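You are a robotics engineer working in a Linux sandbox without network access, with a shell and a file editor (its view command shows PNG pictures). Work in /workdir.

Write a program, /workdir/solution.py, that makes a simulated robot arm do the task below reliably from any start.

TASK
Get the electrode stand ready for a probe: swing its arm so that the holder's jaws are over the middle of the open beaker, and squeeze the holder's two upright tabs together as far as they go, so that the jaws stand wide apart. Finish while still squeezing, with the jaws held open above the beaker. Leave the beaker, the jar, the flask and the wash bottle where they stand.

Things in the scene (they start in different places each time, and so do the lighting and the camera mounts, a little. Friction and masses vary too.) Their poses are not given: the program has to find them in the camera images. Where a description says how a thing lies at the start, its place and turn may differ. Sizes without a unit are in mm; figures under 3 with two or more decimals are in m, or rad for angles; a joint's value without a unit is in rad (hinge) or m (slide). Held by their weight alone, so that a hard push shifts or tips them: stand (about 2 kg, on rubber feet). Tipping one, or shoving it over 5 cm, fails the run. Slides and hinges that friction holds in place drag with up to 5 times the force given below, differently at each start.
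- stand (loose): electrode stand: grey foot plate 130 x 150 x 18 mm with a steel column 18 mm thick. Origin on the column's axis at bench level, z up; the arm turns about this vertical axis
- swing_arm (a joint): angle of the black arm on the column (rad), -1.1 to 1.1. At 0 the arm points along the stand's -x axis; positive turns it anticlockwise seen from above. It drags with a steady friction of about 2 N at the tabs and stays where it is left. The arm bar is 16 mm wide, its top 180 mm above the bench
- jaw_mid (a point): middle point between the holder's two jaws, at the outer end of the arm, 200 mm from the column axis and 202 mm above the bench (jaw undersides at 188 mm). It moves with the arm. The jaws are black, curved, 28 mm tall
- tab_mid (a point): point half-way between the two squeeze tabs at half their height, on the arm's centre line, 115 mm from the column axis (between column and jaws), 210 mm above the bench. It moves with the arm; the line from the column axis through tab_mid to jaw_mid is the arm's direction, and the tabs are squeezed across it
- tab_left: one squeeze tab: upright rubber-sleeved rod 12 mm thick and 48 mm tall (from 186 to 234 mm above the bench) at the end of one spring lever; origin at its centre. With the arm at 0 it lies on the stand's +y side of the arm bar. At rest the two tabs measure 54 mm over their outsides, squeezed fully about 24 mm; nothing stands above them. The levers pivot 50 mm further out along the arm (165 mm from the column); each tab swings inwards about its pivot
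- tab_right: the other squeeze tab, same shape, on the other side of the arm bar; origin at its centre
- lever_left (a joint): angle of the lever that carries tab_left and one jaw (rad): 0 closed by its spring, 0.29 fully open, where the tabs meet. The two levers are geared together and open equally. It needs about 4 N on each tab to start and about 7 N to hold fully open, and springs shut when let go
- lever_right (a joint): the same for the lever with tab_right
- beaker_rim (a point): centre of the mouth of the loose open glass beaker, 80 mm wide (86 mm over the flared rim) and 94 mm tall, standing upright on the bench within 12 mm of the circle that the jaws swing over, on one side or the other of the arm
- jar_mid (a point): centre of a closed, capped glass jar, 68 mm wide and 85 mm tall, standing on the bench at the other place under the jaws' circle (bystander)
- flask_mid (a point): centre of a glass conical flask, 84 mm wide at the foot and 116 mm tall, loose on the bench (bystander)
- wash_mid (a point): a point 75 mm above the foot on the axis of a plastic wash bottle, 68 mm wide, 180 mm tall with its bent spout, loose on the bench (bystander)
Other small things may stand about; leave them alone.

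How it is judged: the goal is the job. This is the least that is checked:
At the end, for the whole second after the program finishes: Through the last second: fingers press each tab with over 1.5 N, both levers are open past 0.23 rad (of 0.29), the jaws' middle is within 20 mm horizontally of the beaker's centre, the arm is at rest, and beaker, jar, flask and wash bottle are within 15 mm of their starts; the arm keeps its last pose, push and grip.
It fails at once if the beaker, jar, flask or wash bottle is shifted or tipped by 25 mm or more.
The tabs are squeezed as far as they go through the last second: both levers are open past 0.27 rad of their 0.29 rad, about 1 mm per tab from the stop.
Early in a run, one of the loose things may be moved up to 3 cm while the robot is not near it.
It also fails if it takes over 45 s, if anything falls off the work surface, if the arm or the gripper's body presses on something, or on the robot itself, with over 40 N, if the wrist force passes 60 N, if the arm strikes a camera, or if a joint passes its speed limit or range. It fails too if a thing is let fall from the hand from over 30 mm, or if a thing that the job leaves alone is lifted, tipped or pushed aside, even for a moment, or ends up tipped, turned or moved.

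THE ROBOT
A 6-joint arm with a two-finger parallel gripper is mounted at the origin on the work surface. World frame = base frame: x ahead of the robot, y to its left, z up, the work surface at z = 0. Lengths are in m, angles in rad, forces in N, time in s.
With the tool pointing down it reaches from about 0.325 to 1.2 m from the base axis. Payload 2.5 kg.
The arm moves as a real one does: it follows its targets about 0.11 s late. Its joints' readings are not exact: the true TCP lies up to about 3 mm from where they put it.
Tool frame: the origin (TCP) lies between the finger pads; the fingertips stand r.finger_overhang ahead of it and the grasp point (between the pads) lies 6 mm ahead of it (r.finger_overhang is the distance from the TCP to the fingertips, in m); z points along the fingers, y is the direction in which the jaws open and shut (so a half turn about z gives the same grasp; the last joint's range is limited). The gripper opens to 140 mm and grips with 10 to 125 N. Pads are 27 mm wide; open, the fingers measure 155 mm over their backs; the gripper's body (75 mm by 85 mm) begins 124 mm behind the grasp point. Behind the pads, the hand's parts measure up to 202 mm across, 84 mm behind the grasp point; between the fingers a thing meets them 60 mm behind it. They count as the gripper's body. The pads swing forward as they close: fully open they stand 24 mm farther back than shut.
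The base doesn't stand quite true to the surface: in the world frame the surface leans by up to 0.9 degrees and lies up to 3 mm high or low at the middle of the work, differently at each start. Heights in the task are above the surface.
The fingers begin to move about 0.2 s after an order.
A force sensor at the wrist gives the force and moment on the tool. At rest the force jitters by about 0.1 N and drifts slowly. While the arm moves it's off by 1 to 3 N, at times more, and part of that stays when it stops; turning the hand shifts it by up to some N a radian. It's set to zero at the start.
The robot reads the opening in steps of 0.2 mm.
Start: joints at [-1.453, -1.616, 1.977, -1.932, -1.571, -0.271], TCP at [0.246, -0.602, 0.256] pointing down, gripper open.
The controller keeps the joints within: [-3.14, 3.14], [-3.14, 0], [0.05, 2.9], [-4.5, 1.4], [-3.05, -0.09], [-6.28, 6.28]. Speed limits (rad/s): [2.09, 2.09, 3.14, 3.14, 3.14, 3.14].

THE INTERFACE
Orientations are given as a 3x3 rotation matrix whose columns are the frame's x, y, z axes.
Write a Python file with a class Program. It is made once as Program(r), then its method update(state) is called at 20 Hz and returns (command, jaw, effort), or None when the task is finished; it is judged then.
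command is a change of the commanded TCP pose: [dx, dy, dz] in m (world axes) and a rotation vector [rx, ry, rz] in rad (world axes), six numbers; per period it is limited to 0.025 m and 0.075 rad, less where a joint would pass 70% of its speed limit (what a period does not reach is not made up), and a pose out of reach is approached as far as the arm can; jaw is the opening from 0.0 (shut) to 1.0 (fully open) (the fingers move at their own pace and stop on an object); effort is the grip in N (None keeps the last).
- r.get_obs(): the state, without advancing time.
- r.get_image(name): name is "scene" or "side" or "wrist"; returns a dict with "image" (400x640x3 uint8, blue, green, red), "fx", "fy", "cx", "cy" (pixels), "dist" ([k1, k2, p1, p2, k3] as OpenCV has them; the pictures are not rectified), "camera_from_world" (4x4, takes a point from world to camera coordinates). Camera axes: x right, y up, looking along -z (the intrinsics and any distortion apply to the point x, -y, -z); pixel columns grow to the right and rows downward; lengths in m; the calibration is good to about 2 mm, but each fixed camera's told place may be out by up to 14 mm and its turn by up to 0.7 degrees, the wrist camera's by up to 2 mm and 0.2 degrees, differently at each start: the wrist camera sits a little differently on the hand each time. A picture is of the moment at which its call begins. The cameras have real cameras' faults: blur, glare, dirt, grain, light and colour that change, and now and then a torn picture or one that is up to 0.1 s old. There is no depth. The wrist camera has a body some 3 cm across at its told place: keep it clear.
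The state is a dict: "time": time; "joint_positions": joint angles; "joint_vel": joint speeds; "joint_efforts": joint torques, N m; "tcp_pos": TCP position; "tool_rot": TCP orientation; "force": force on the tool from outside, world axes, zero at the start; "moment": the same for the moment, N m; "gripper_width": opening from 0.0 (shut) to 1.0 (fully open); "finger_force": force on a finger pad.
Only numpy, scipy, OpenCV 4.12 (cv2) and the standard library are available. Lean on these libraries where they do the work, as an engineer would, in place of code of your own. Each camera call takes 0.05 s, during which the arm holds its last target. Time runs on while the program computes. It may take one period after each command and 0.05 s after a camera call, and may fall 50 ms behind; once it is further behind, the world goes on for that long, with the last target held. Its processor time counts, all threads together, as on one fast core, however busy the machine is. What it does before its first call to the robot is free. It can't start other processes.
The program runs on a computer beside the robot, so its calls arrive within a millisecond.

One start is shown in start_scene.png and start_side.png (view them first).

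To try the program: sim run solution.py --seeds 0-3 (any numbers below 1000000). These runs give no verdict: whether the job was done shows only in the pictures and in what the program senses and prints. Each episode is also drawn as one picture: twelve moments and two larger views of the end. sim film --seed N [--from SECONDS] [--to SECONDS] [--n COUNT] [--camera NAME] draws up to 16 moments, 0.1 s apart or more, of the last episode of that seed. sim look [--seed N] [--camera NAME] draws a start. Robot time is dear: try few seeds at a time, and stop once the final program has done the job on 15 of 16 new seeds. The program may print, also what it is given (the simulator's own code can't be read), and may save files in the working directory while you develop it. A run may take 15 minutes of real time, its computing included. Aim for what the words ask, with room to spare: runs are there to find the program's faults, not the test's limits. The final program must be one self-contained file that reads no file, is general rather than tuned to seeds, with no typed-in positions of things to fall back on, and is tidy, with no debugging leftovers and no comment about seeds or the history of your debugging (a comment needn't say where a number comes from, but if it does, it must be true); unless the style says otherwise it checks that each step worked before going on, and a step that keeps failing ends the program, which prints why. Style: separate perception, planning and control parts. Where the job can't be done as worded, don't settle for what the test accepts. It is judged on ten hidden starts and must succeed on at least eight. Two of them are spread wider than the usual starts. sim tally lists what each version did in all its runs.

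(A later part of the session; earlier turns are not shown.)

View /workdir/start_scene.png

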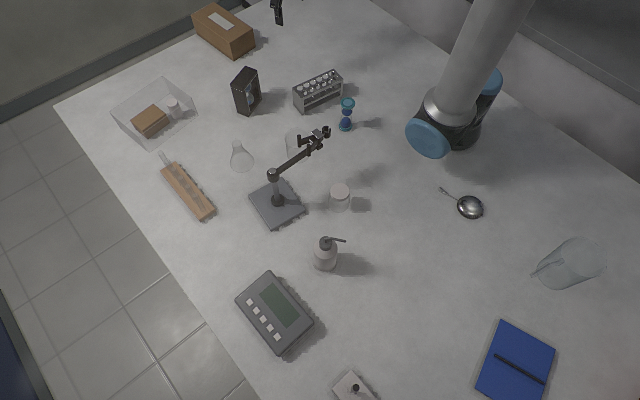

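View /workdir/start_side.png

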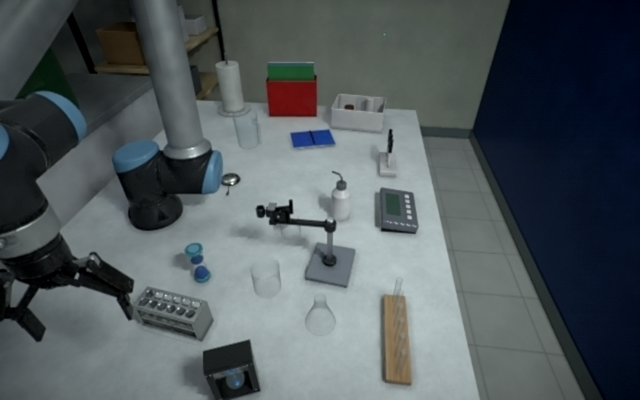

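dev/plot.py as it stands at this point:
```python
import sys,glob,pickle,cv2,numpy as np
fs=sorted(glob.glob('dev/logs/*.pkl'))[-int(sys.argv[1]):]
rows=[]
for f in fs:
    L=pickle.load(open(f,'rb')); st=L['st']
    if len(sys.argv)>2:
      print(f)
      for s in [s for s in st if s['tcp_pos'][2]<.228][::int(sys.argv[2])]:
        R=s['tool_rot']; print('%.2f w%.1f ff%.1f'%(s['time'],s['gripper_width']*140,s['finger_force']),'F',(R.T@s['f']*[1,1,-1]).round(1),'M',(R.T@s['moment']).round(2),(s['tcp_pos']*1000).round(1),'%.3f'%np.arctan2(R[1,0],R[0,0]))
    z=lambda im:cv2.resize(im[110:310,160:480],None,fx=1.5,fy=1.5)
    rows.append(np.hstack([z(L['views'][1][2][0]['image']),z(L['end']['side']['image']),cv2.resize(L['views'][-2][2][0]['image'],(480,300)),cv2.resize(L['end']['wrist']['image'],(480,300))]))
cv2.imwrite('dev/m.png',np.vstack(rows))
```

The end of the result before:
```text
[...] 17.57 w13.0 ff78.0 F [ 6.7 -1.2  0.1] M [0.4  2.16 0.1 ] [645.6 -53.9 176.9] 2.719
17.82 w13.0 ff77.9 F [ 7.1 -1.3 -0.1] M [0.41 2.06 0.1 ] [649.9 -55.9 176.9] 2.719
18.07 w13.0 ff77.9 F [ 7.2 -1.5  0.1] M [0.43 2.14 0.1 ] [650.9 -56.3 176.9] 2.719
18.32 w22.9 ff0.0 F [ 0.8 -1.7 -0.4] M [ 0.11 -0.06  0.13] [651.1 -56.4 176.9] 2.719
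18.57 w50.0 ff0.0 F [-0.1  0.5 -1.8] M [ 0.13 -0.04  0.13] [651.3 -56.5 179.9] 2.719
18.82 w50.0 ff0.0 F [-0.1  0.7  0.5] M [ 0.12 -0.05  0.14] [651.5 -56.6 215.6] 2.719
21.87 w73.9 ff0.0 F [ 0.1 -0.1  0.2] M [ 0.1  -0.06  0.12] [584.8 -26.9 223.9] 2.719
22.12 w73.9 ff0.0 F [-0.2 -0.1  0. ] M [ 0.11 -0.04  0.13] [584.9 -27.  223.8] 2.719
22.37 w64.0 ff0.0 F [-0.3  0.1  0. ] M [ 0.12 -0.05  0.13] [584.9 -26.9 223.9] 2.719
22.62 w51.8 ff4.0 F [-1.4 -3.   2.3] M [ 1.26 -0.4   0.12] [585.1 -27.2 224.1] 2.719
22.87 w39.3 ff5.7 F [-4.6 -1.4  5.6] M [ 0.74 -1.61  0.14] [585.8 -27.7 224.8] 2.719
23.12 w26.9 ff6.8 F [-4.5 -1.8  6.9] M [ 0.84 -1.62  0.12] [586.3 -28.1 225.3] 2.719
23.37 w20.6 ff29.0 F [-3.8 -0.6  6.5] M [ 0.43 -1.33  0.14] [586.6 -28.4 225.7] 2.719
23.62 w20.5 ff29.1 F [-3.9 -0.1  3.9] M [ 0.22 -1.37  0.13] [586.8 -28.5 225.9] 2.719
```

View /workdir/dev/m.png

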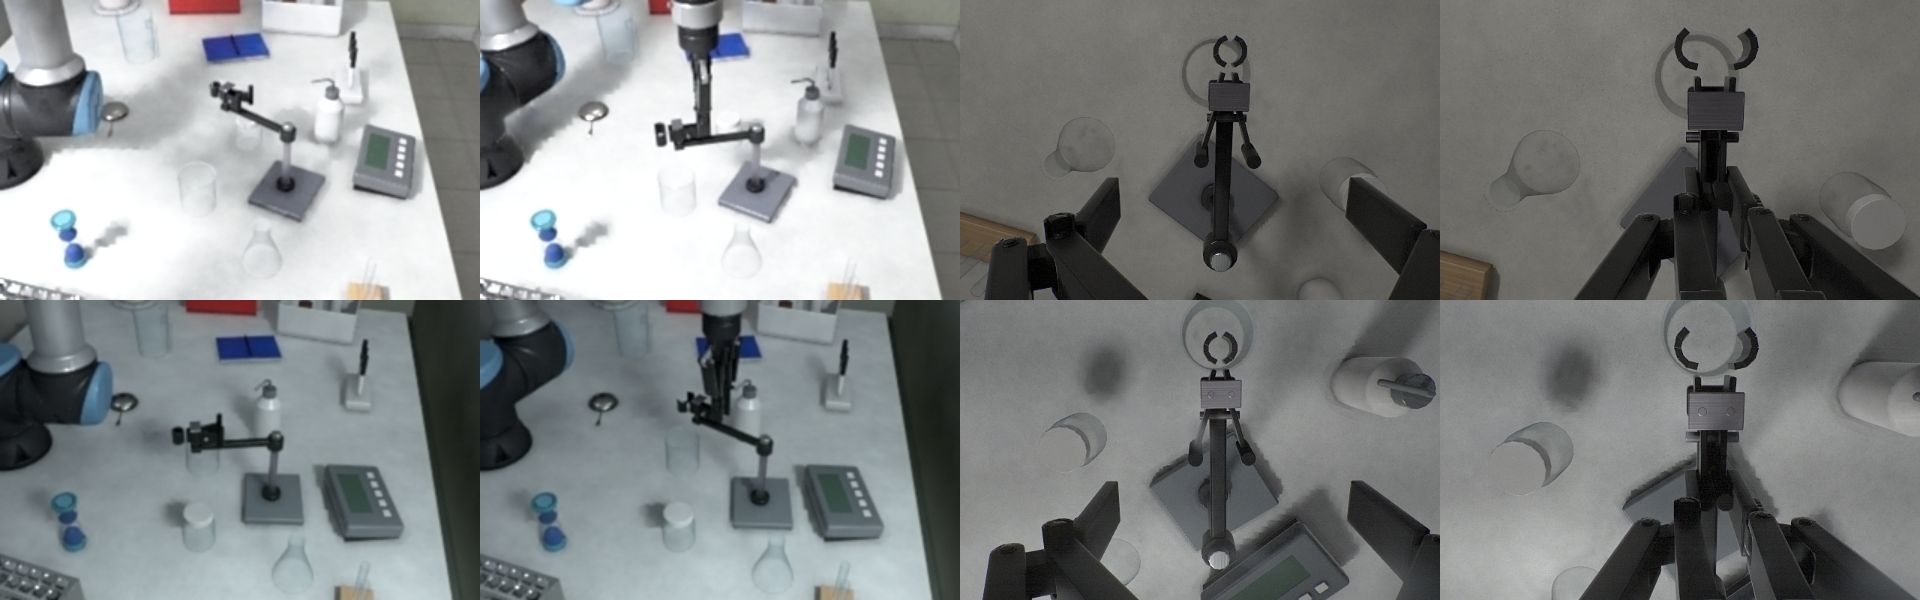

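```bash
cd /workdir; sed -n '/^# Planning/,$p' solution.py; python3 -m pyflakes solution.py; awk 'length>100' solution.py
```

```bash
cd /workdir; cat solution.py dev/log.py > dev/run.py; sim run dev/run.py --seeds 100-107 | grep -v drawn; python3 dev/plot.py 8; python3 dev/audit.py 8; cp dev/m.png dev/m2.png; python3 dev/marg.py 8 0 0
```

View /workdir/dev/m2.png

```text
# Planning
# --------------------------------------------------------------------------

# TCP places in the arm's frame.  The hand's x axis points along the arm, which
# sets the fingers across the bar and the tabs, and the wrist camera over the jaws.
OVERVIEW = (0.10, 0.0, 0.40)
SIDE_VIEWS = ((0.11, 0.08, 0.36), (0.11, -0.08, 0.36))
CLOSE_VIEW = (0.11, 0.0, 0.30)
CLEAR_HEIGHT = 0.275          # of the TCP, with the fingertips well above the tabs

AIM = 0.006                   # a miss along the jaws' circle that is not worth a turn
OFF_CIRCLE_LIMIT = 0.015      # a miss across it that is left as it is
MAX_SLIDE = 0.035
TOLERANCE = 0.018             # jaws to the beaker's centre, at the end


@dataclass(frozen=True)
class Grasp:
    """A grasp from above, on the arm's centre line."""
    reach: float              # from the column
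    tip_height: float         # of the shut fingertips above the bench
    opening: float            # on the way in and out
    width: float              # of what is held
    effort: float

    def above(self):
        return self.reach, 0.0, CLEAR_HEIGHT

    def place(self, finger_overhang):
        return self.reach, 0.0, self.tip_height + finger_overhang


# Close to the column, pressing down on the bar cannot tip the stand.
BAR_GRASP = Grasp(0.042, BAR_HEIGHTS[0] - 0.018, 0.050, BAR_WIDTH, 80.0)
TAB_GRASP = Grasp(TAB_REACH - 0.001, BAR_HEIGHTS[1] + 0.016, 0.074, TABS_SQUEEZED, 30.0)


@dataclass(frozen=True)
class Adjustment:
    """What brings the jaws over the beaker: a turn of the arm, then a slide of the stand."""
    turn: float
    slide: float              # along the arm

    def needed(self):
        return abs(self.turn) * JAW_REACH > AIM or self.slide != 0


def plan_adjustment(stand, beaker):
    """The stand is slid only if the beaker stands too far off the jaws' circle for a turn alone."""
    dx, dy = beaker - [stand.x, stand.y]
    off_circle = np.hypot(dx, dy) - JAW_REACH
    slide = off_circle - np.copysign(AIM, off_circle) if abs(off_circle) > OFF_CIRCLE_LIMIT else 0.0
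    return Adjustment(wrap(np.arctan2(dy, dx) - stand.angle), np.clip(slide, -MAX_SLIDE, MAX_SLIDE))


def ease(duration):
    """Shares of a move, one per period, that start and stop gently."""
    t = np.linspace(0, 1, int(np.ceil(duration / PERIOD)) + 1)
    return np.diff(t * t * (3 - 2 * t))


# --------------------------------------------------------------------------
# Control
# --------------------------------------------------------------------------

class Hand:
    """Motions of the downward-pointing hand, as generators of one command per period."""
    TURN_RATE = 0.8           # rad/s, mean
    SWING_RATE = 0.3          # rad/s, mean
    SLIDE_SPEED = 0.02        # m/s, mean
    FINGER_SPEED = 0.05       # m/s
    GIVE = np.array([0.0006, 0.0006, 0.0003])  # m/s for each N of unwanted force
    TWIST_GIVE = 0.04         # rad/s for each N m of twist left in the grip
    DEAD_BAND = 1.0           # N
    FORCE_LIMIT = 45.0        # N

    def __init__(self, state):
        self.state = state
        self.opening = GRIPPER_STROKE
        self.effort = 20.0
        self.zero_force()

    @property
    def width(self):
        return self.state["gripper_width"] * GRIPPER_STROKE

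    @property
    def force(self):
        return self.state["force"] - self.force_zero

    @property
    def yaw(self):
        return np.arctan2(self.state["tool_rot"][1, 0], self.state["tool_rot"][0, 0])

    def zero_force(self):
        self.force_zero = self.state["force"].copy()
        self.twist_zero = self.state["moment"][2]

    def command(self, shift=(0, 0, 0), turn=(0, 0, 0)):
        return np.concatenate([shift, turn]), self.opening / GRIPPER_STROKE, self.effort

    def move(self, position, yaw, speed=0.22, force_limit=20.0):
        """Straight move through free space, repeated if the controller cut it short."""
        goal = Rotation.from_euler("xz", [np.pi, yaw])
        self.zero_force()
        for _ in range(4):
            shift = position - self.state["tcp_pos"]
            turn = (goal * Rotation.from_matrix(self.state["tool_rot"]).inv()).as_rotvec()
            distance, angle = np.linalg.norm(shift), np.linalg.norm(turn)
            if distance < 0.0007 and angle < 0.004:
                return
            shares = ease(max(distance / speed, angle / self.TURN_RATE, 0.45))
            for share in np.concatenate([shares, np.zeros(6)]):
                if np.linalg.norm(self.force) > force_limit:
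                    raise StepFailed("the hand ran into something")
                yield self.command(shift * share, turn * share)
        raise StepFailed("the hand cannot reach its place")

    def rise_to(self, height, **limits):
        yield from self.move(np.array([*self.state["tcp_pos"][:2], height]), self.yaw, **limits)

    def give_way(self, press):
        """This period's shift towards no sideways force and `press` N downwards."""
        if np.linalg.norm(self.force) > self.FORCE_LIMIT:
            raise StepFailed("the stand pushes back too hard")
        excess = self.force - UP * press
        excess -= np.clip(excess, -self.DEAD_BAND, self.DEAD_BAND)
        return np.clip(excess, -15, 15) * self.GIVE * PERIOD

    def set_opening(self, opening):
        """Move the free fingers and wait until they are there."""
        self.opening = opening
        for _ in range(round(2 / PERIOD)):
            if abs(self.width - opening) < 0.003:
                return
            yield self.command()
        raise StepFailed("the fingers do not open as ordered")

    def grip(self, grasp):
        """Shut the fingers slowly, letting the hand centre itself; True if they hold."""
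        self.zero_force()
        self.effort = grasp.effort
        widths = []
        for _ in range(round(3.5 / PERIOD)):
            self.opening -= self.FINGER_SPEED * PERIOD
            if self.opening < grasp.width - 0.008:
                self.opening = 0.0
                widths.append(self.width)
            if len(widths) > 8 and np.ptp(widths[-5:]) < 0.0003:
                break
            yield self.command(self.give_way(0.0))
        return self.holds(grasp)

    def holds(self, grasp):
        """Whether the pads press at the width expected; they sink in a little."""
        return (-0.007 < self.width - grasp.width < 0.0
                and self.state["finger_force"] > 0.6 * grasp.effort)

    def bear_down(self, press):
        """Bring the downward force on what is held to `press`; True once it is there."""
        for _ in range(round(3 / PERIOD)):
            if abs(self.force[2] - press) < 4:
                return True
            twist = self.state["moment"][2] - self.twist_zero
            yield self.command(self.give_way(press), UP * twist * self.TWIST_GIVE * PERIOD)
        return False

    def swing(self, centre, angle, press):
        """Carry the hand round an upright axis while pressing down."""
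        spoke = self.state["tcp_pos"] - [*centre, 0]
        for share in np.concatenate([ease(max(abs(angle) / self.SWING_RATE, 0.6)), np.zeros(4)]):
            turn = UP * angle * share
            shift = Rotation.from_rotvec(turn).apply(spoke) - spoke
            spoke += shift
            yield self.command(shift + self.give_way(press), turn)

    def slide(self, distance):
        """Draw what is held along the hand's x axis, giving way in height only."""
        shift = heading(self.yaw) * distance
        for share in np.concatenate([ease(abs(distance) / self.SLIDE_SPEED), np.zeros(4)]):
            yield self.command(shift * share + self.give_way(0.0) * UP)


# --------------------------------------------------------------------------
# The job
# --------------------------------------------------------------------------

class Program:
    PRESS = 30.0              # N on the stand while its arm is turned
    LAST_TURN = 25.0          # s; no time is left to begin a turn after this
    LAST_SQUEEZE = 33.0       # s; nor to let go and squeeze again after this

    def __init__(self, r):
        self.robot = r
        self.hand = Hand(r.get_obs())
        self.steps = self.job()

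    def update(self, state):
        self.hand.state = state
        try:
            return next(self.steps, None)
        except StepFailed as why:
            print(f"Stopped: {why}.")
            return None

    @property
    def time(self):
        return self.hand.state["time"]

    def look(self, camera="wrist"):
        return View([self.robot.get_image(camera) for _ in range(3)])

    def go(self, stand, place, **limits):
        yield from self.hand.move(stand.to_world(place), stand.angle, **limits)

    def job(self):
        stand, view = yield from self.locate_stand()
        beaker = yield from self.locate_beaker(stand, view)
        while True:
            stand, beaker = yield from self.inspect(stand, beaker)
            adjustment = plan_adjustment(stand, beaker)
            if adjustment.needed() and self.time < self.LAST_TURN:
                stand = yield from self.adjust(stand, adjustment)
                continue
            fault = yield from self.squeeze(stand, beaker)
            if fault is None:
                return
            if self.time > self.LAST_SQUEEZE:
                raise StepFailed(fault)
            print(f"Trying again: {fault}.")
            yield from self.let_go(TAB_GRASP)

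    def locate_stand(self):
        """Visit the fixed cameras' candidates until the wrist camera confirms one."""
        candidates = stand_candidates([self.look("scene"), self.look("side")])
        yield from self.hand.rise_to(OVERVIEW[2])
        for rough in candidates:
            for place in (OVERVIEW, SIDE_VIEWS[0]):
                yield from self.go(rough, place)
                view = self.look()
                stand = measure_stand(view, rough)
                if stand is not None:
                    return stand, view
        raise StepFailed("the cameras do not show the stand")

    def locate_beaker(self, stand, first_view):
        """Look from both sides, since the stand's arm may hide the beaker from one."""
        views = [first_view]
        for _ in range(3):
            for place in SIDE_VIEWS:
                yield from self.go(stand, place)
                views.append(self.look())
            beaker = find_beaker(views, stand)
            if beaker is not None:
                return beaker
            views = []
        raise StepFailed("no open beaker shows under the jaws' circle")

    def inspect(self, stand, beaker):
        """Measure both afresh from close by; a beaker out of sight keeps its last place."""
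        self.hand.opening = GRIPPER_STROKE
        for place in (CLOSE_VIEW, OVERVIEW, *SIDE_VIEWS):
            yield from self.go(stand, place)
            view = self.look()
            measured = measure_stand(view, stand)
            if measured is not None:
                seen = refind_beaker(view, beaker, measured.z)
                return measured, beaker if seen is None else seen
        raise StepFailed("the wrist camera has lost the stand")

    def take(self, stand, grasp):
        """Come down round the part and grip it; True if it is held."""
        self.hand.opening = grasp.opening
        yield from self.go(stand, grasp.above())
        yield from self.hand.set_opening(grasp.opening)
        yield from self.go(stand, grasp.place(self.robot.finger_overhang),
                           speed=0.09, force_limit=8.0)
        return (yield from self.hand.grip(grasp))

    def let_go(self, grasp):
        yield from self.hand.set_opening(grasp.opening)
        yield from self.hand.rise_to(CLEAR_HEIGHT, speed=0.15, force_limit=10.0)

    def adjust(self, stand, adjustment):
        """Work the arm by its bar; returns the pose that the stand should now have."""
        hand = self.hand
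        if (yield from self.take(stand, BAR_GRASP)) and (yield from hand.bear_down(self.PRESS)):
            yield from hand.swing((stand.x, stand.y), adjustment.turn, self.PRESS)
            yield from hand.bear_down(0.0)
            stand = stand.shifted([0, 0, 0, adjustment.turn])
            if adjustment.slide:
                print(f"The beaker is off the jaws' circle: sliding the stand "
                      f"{adjustment.slide * 1000:.0f} mm.")
                yield from hand.slide(adjustment.slide)
                stand = stand.shifted([*heading(stand.angle) * adjustment.slide, 0])
        else:
            print("No firm hold on the arm's bar.")
        yield from self.let_go(BAR_GRASP)
        return stand

    def squeeze(self, stand, beaker):
        """Squeeze the tabs and check the result; returns what is wrong, or None."""
        if not (yield from self.take(stand, TAB_GRASP)):
            return f"the fingers stop at {self.hand.width * 1000:.1f} mm, not at the tabs' stop"
        yield from self.hand.bear_down(0.0)
        view = self.look()
        jaws = measure_open_jaws(view, stand)
        if jaws is None:
            return "the jaws are not seen standing open"
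        seen = refind_beaker(view, beaker, stand.z)
        miss = np.linalg.norm(jaws - (beaker if seen is None else seen))
        if miss > TOLERANCE:
            return f"the jaws are {miss * 1000:.0f} mm from the beaker's centre"
        if not self.hand.holds(TAB_GRASP):
            return "the tabs have slipped"
        print(f"Holding the jaws open {miss * 1000:.1f} mm from the beaker's centre; "
              f"fingers {self.hand.width * 1000:.1f} mm apart.")
        return None
```

```text
seed 100: ran (24.08 s, 0.78 s of it while the program computed)
  peaks (forces smoothed over 0.04 s; joint_speed as a share of its limit): {'wrist_N': 29.19, 'joint_speed': 0.54}
  printed:
    Holding the jaws open 3.9 mm from the beaker's centre; fingers 20.6 mm apart.
    /workdir/dev/logs/217349830.pkl
seed 101: ran (22.99 s, 0.74 s of it while the program computed)
  peaks (forces smoothed over 0.04 s; joint_speed as a share of its limit): {'wrist_N': 29.3, 'joint_speed': 0.52}
  printed:
    Holding the jaws open 4.7 mm from the beaker's centre; fingers 20.6 mm apart.
    /workdir/dev/logs/217346617.pkl
seed 102: ran (24.1 s, 0.8 s of it while the program computed)
  peaks (forces smoothed over 0.04 s; joint_speed as a share of its limit): {'wrist_N': 31.49, 'joint_speed': 0.41}
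  printed:
    Holding the jaws open 7.7 mm from the beaker's centre; fingers 20.6 mm apart.
    /workdir/dev/logs/217348752.pkl
seed 103: ran (23.34 s, 0.74 s of it while the program computed)
  peaks (forces smoothed over 0.04 s; joint_speed as a share of its limit): {'wrist_N': 29.8, 'joint_speed': 0.51}
  printed:
    Holding the jaws open 6.1 mm from the beaker's centre; fingers 20.6 mm apart.
    /workdir/dev/logs/217348109.pkl
seed 104: ran (24.42 s, 0.72 s of it while the program computed)
  peaks (forces smoothed over 0.04 s; joint_speed as a share of its limit): {'wrist_N': 28.97, 'joint_speed': 0.46}
  printed:
    Holding the jaws open 6.6 mm from the beaker's centre; fingers 20.6 mm apart.
    /workdir/dev/logs/217376347.pkl
seed 105: ran (23.91 s, 0.66 s of it while the program computed)
  peaks (forces smoothed over 0.04 s; joint_speed as a share of its limit): {'wrist_N': 29.27, 'joint_speed': 0.48}
  printed:
    Holding the jaws open 5.7 mm from the beaker's centre; fingers 20.6 mm apart.
    /workdir/dev/logs/217376992.pkl
seed 106: ran (23.93 s, 0.73 s of it while the program computed)
  peaks (forces smoothed over 0.04 s; joint_speed as a share of its limit): {'wrist_N': 30.93, 'joint_speed': 0.49}
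  printed:
    Holding the jaws open 2.8 mm from the beaker's centre; fingers 20.6 mm apart.
    /workdir/dev/logs/217375711.pkl
seed 107: ran (23.55 s, 0.75 s of it while the program computed)
  peaks (forces smoothed over 0.04 s; joint_speed as a share of its limit): {'wrist_N': 29.88, 'joint_speed': 0.48}
  printed:
    Holding the jaws open 4.0 mm from the beaker's centre; fingers 20.6 mm apart.
    /workdir/dev/logs/217377822.pkl
8 run
217346617.pkl nW 6 col 0.69 -0.11 a0 3.11 rough 7 standmv 0.0/0.6 swing -0.54 plate -3.7 radial -1.2 arc 4.4 bkmv 0.0 1.0 Mz 0.97 spread 10.6 share 0.89 ff 29 [ 3. -2.  4.]
217348109.pkl nW 6 col 0.71 -0.11 a0 3.19 rough 10 standmv 0.3/0.7 swing -0.72 plate 0.5 radial -4.4 arc 3.4 bkmv 1.4 1.0 Mz 0.71 spread 10.6 share 0.89 ff 29 [ 3. -2.  4.]
217348752.pkl nW 6 col 0.68 0.17 a0 3.61 rough 10 standmv 0.4/0.4 swing -0.63 plate 0.2 radial -5.7 arc 4.8 bkmv 1.0 1.0 Mz 1.00 spread 10.6 share 0.98 ff 29 [ 4. -0.  4.]
217349830.pkl nW 6 col 0.70 -0.03 a0 2.65 rough 4 standmv 0.3/2.1 swing -0.78 plate 0.5 radial 3.9 arc 5.0 bkmv 2.0 2.0 Mz 0.63 spread 10.6 share 0.96 ff 29 [ 2. -2.  4.]
217375711.pkl nW 6 col 0.71 -0.01 a0 3.10 rough 8 standmv 0.3/1.1 swing -0.76 plate 1.0 radial -0.0 arc 2.9 bkmv 1.4 1.4 Mz 0.54 spread 10.6 share 0.93 ff 29 [ 4. -2.  4.]
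217376347.pkl nW 6 col 0.71 0.11 a0 3.18 rough 7 standmv 0.4/1.0 swing 0.74 plate 0.0 radial -3.7 arc 0.2 bkmv 2.2 2.0 Mz 0.17 spread 10.6 share 1.00 ff 29 [3. 1. 4.]
217376992.pkl nW 6 col 0.68 0.07 a0 3.14 rough 10 standmv 0.2/0.7 swing 0.72 plate 1.2 radial -0.6 arc 4.9 bkmv 0.0 1.4 Mz 0.85 spread 10.8 share 1.00 ff 29 [4. 1. 4.]
217377822.pkl nW 6 col 0.65 -0.02 a0 3.18 rough 4 standmv 0.2/0.9 swing 0.72 plate 0.3 radial 4.5 arc 4.5 bkmv 1.0 2.0 Mz 0.83 spread 10.8 share 1.00 ff 29 [4. 1. 4.]
217346617.pkl C0.56/0.40 0.86 0.38/0.11 0.86 0.43/0.07 0.85 0.32/0.07 0.28/0.06 0.89 [0.521 0.001] [-1.5  0.7]
217348109.pkl C0.58/0.42 0.98 0.37/0.12 0.96 0.39/0.07 0.9 0.34/0.06 0.26/0.05 0.89 [0.554 0.009] [-1.2  1.5]
217348752.pkl C0.50/0.40 0.99 0.40/0.10 0.96 0.40/0.07 0.99 0.34/0.08 0.28/0.06 0.98 [0.484 0.196] [-1.2  0.1]
217349830.pkl C0.58/0.40 0.88 0.38/0.13 0.97 0.38/0.08 0.94 0.33/0.06 0.26/0.06 0.96 [0.635 0.168] [-0.7  1.7]
217375711.pkl C0.57/0.40 1.0 0.37/0.12 0.91 0.38/0.08 0.96 0.34/0.07 0.27/0.05 0.93 [0.571 0.13 ] [-1.1  1.2]
217376347.pkl C0.57/0.39 0.89 0.46/0.14 0.98 0.43/0.10 0.93 0.35/0.05 0.29/0.06 1.0 [ 0.568 -0.029] [-1.  -1.5]
217376992.pkl C0.57/0.40 0.95 0.46/0.12 0.99 0.45/0.05 0.98 0.31/0.05 0.31/0.05 1.0 [ 0.526 -0.059] [-2.5  0. ]
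217377822.pkl C0.56/0.38 0.83 0.45/0.11 0.95 0.43/0.09 0.94 0.30/0.05 0.29/0.04 1.0 [ 0.505 -0.158] [-1.3 -1.1]
```

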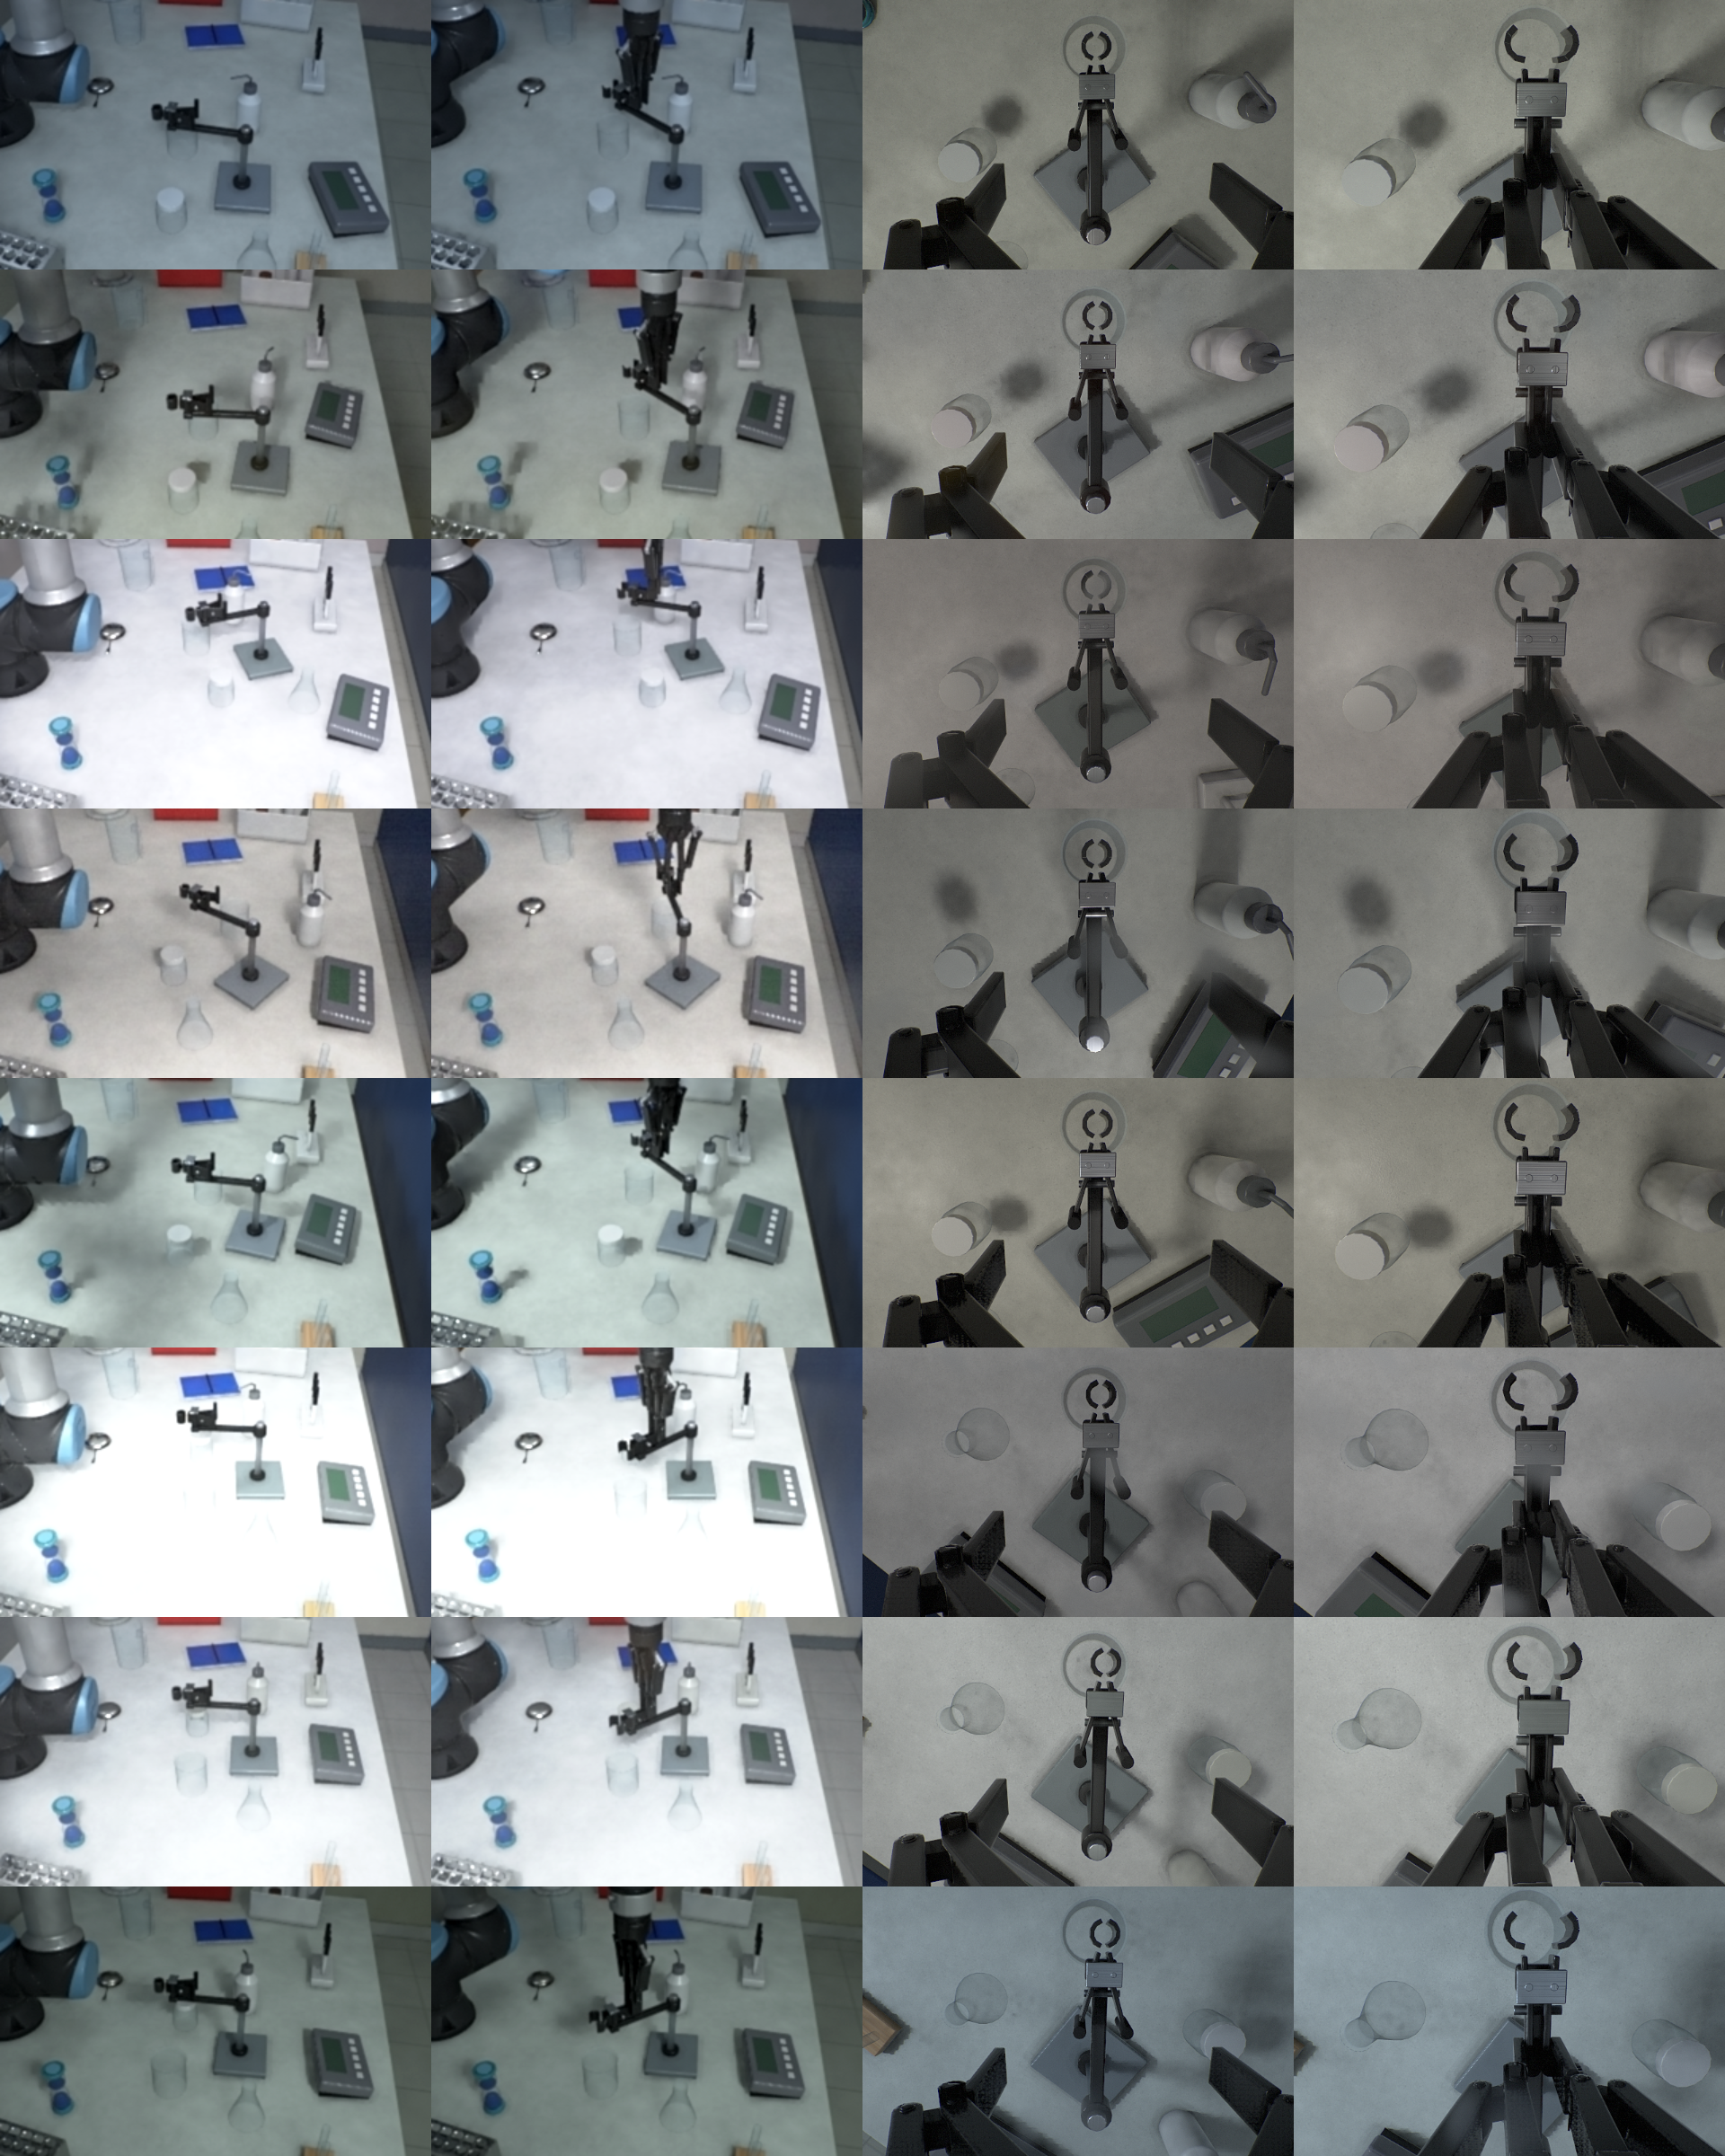

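```bash
cd /workdir; sim run solution.py --seeds 200-207; sim tally | tail -20; python3 - <<'E'
import pickle,cv2,numpy as np
L=pickle.load(open('dev/logs/217346617.pkl','rb'))
o=[]
for k,n,w in ((0,'scene',np.s_[120:280,200:400]),(1,'side',np.s_[180:340,240:440])):
    a=L['views'][k][2][0]['image'].mean(2)[w]; b=L['end'][n]['image'].mean(2)[w]; a*=128/np.median(a); b*=128/np.median(b)
    o.append(cv2.resize(np.clip(np.dstack([a,a,b]),0,255).astype(np.uint8),None,fx=4,fy=4,interpolation=cv2.INTER_CUBIC))
cv2.imwrite('dev/m.png',np.hstack(o))
E
```

View /workdir/dev/m.png

```text
seed 200: ran (23.4 s, 0.8 s of it while the program computed)
  peaks (forces smoothed over 0.04 s; joint_speed as a share of its limit): {'wrist_N': 29.8, 'joint_speed': 0.55}
  printed:
    Holding the jaws open 8.4 mm from the beaker's centre; fingers 20.6 mm apart.
seed 201: ran (24.28 s, 1.43 s of it while the program computed)
  peaks (forces smoothed over 0.04 s; joint_speed as a share of its limit): {'wrist_N': 30.99, 'joint_speed': 0.47}
  printed:
    Holding the jaws open 8.6 mm from the beaker's centre; fingers 20.6 mm apart.
seed 202: ran (22.77 s, 0.77 s of it while the program computed)
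  peaks (forces smoothed over 0.04 s; joint_speed as a share of its limit): {'wrist_N': 29.29, 'joint_speed': 0.51}
  printed:
    Holding the jaws open 9.8 mm from the beaker's centre; fingers 20.6 mm apart.
seed 203: ran (23.12 s, 0.78 s of it while the program computed)
  peaks (forces smoothed over 0.04 s; joint_speed as a share of its limit): {'wrist_N': 29.19, 'joint_speed': 0.52}
  printed:
    Holding the jaws open 12.1 mm from the beaker's centre; fingers 20.6 mm apart.
seed 204: ran (24.32 s, 1.43 s of it while the program computed)
  peaks (forces smoothed over 0.04 s; joint_speed as a share of its limit): {'wrist_N': 29.84, 'joint_speed': 0.48}
  printed:
    Holding the jaws open 8.3 mm from the beaker's centre; fingers 20.6 mm apart.
seed 205: ran (31.25 s, 0.75 s of it while the program computed)
  peaks (forces smoothed over 0.04 s; joint_speed as a share of its limit): {'wrist_N': 30.15, 'joint_speed': 0.54}
  printed:
    Holding the jaws open 6.3 mm from the beaker's centre; fingers 20.5 mm apart.
seed 206: ran (23.44 s, 0.74 s of it while the program computed)
  peaks (forces smoothed over 0.04 s; joint_speed as a share of its limit): {'wrist_N': 29.33, 'joint_speed': 0.48}
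  printed:
    Holding the jaws open 4.5 mm from the beaker's centre; fingers 20.6 mm apart.
seed 207: ran (23.28 s, 0.73 s of it while the program computed)
  peaks (forces smoothed over 0.04 s; joint_speed as a share of its limit): {'wrist_N': 30.69, 'joint_speed': 0.48}
  printed:
    Holding the jaws open 7.5 mm from the beaker's centre; fingers 20.6 mm apart.
seed 200 drawn, picture: /workdir/pics/film_32_200.png
seed 201 drawn, picture: /workdir/pics/film_32_201.png
seed 202 drawn, picture: /workdir/pics/film_32_202.png
seed 203 drawn, picture: /workdir/pics/film_32_203.png
seed 204 drawn, picture: /workdir/pics/film_32_204.png
seed 205 drawn, picture: /workdir/pics/film_32_205.png
seed 206 drawn, picture: /workdir/pics/film_32_206.png
seed 207 drawn, picture: /workdir/pics/film_32_207.png
8 run
version 1, dev/c0.py: 1 runs, on seeds 0; peak wrist force 0 N, highest fall 0 mm, largest shift of a thing to be left alone 0 mm
version 2, dev/c1.py: 3 runs, on seeds 0-2; peak wrist force 2 N, highest fall 0 mm, largest shift of a thing to be left alone 0 mm
version 3, dev/run.py: 3 runs, on seeds 3-5; peak wrist force 14 N, highest fall 0 mm, largest shift of a thing to be left alone 0 mm
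version 4, dev/run.py: 1 runs, on seeds 3; peak wrist force 29 N, highest fall 0 mm, largest shift of a thing to be left alone 0 mm
version 5, dev/run.py: 6 runs, on seeds 5-10; peak wrist force 30 N, highest fall 0 mm, largest shift of a thing to be left alone 0 mm
version 6, dev/fake.py: 2 runs, on seeds 5-6; peak wrist force 30 N, highest fall 0 mm, largest shift of a thing to be left alone 0 mm
version 7, dev/run.py: 8 runs, on seeds 100-107; peak wrist force 32 N, highest fall 0 mm, largest shift of a thing to be left alone 0 mm
version 8, solution.py as it stands: 8 runs, on seeds 200-207; peak wrist force 31 N, highest fall 0 mm, largest shift of a thing to be left alone 0 mm
```

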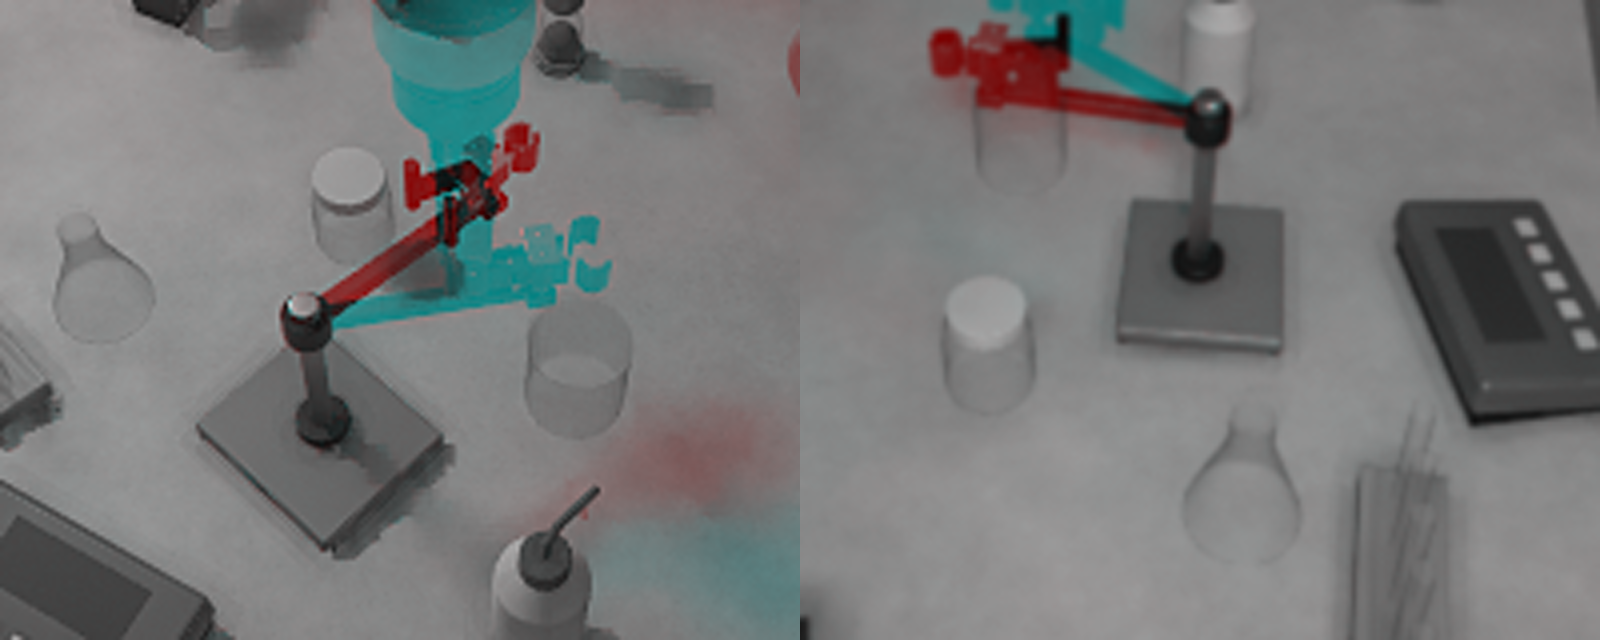

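View /workdir/pics/film_32_205.png

```bash
cd /workdir; python3 -c "
import cv2,numpy as np
im=[cv2.imread(f'pics/film_32_{i}.png') for i in range(200,208)]
h,w=im[0].shape[:2]; print(h,w)
im=[cv2.resize(i[int(h*.58):],None,fx=950/w,fy=950/w,interpolation=cv2.INTER_AREA) for i in im]
cv2.imwrite('dev/m.png',np.vstack([np.hstack(im[i:i+2]) for i in (0,2,4,6)]))"
```

View /workdir/dev/m.png

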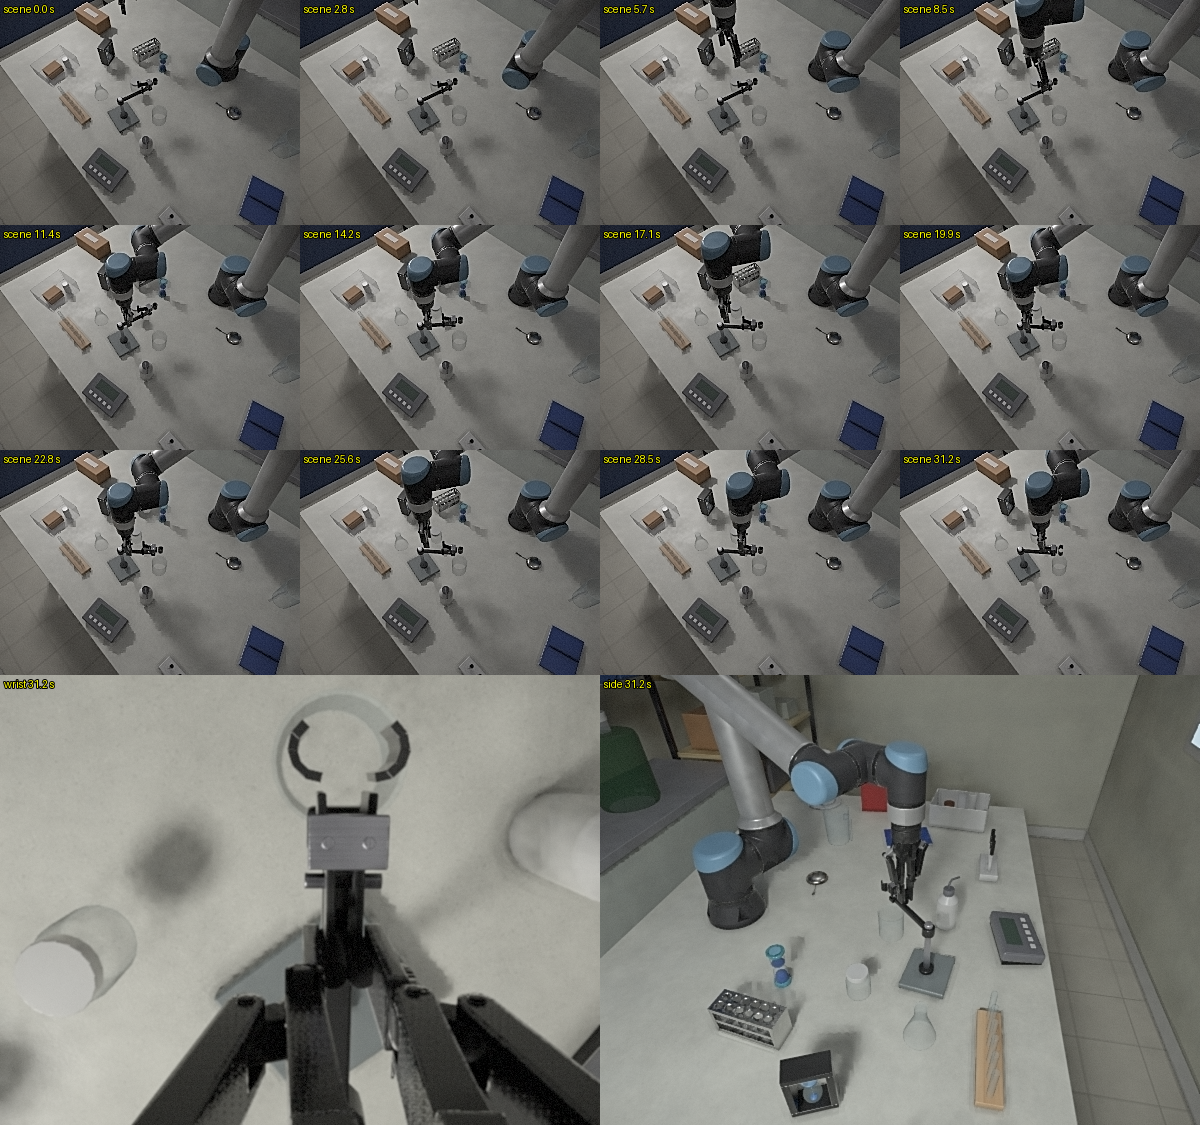

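```text
1125 1200
```

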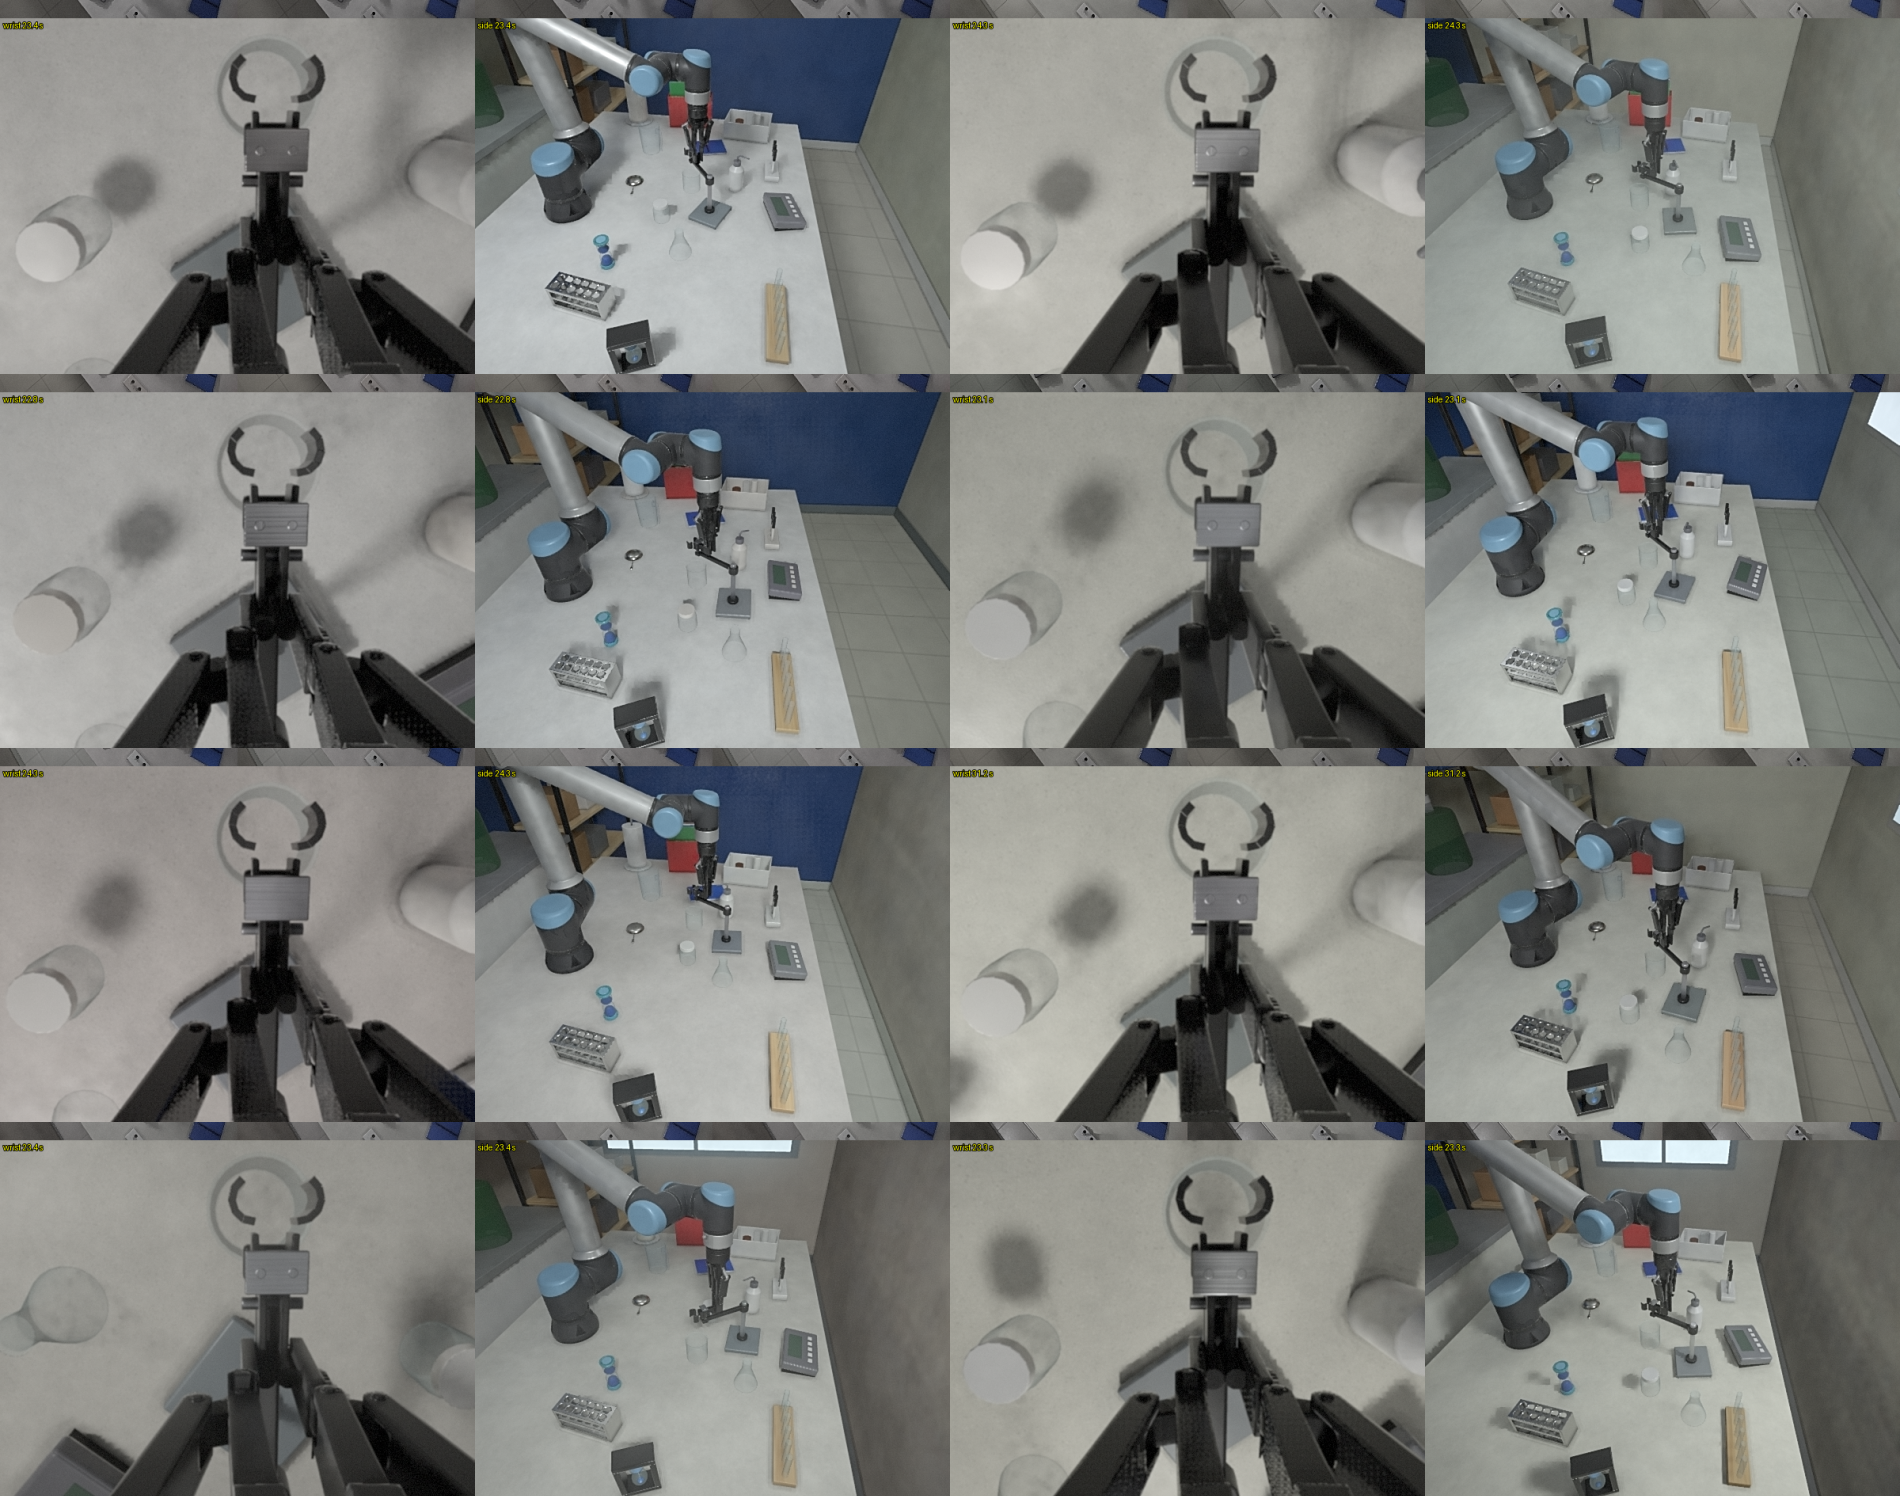

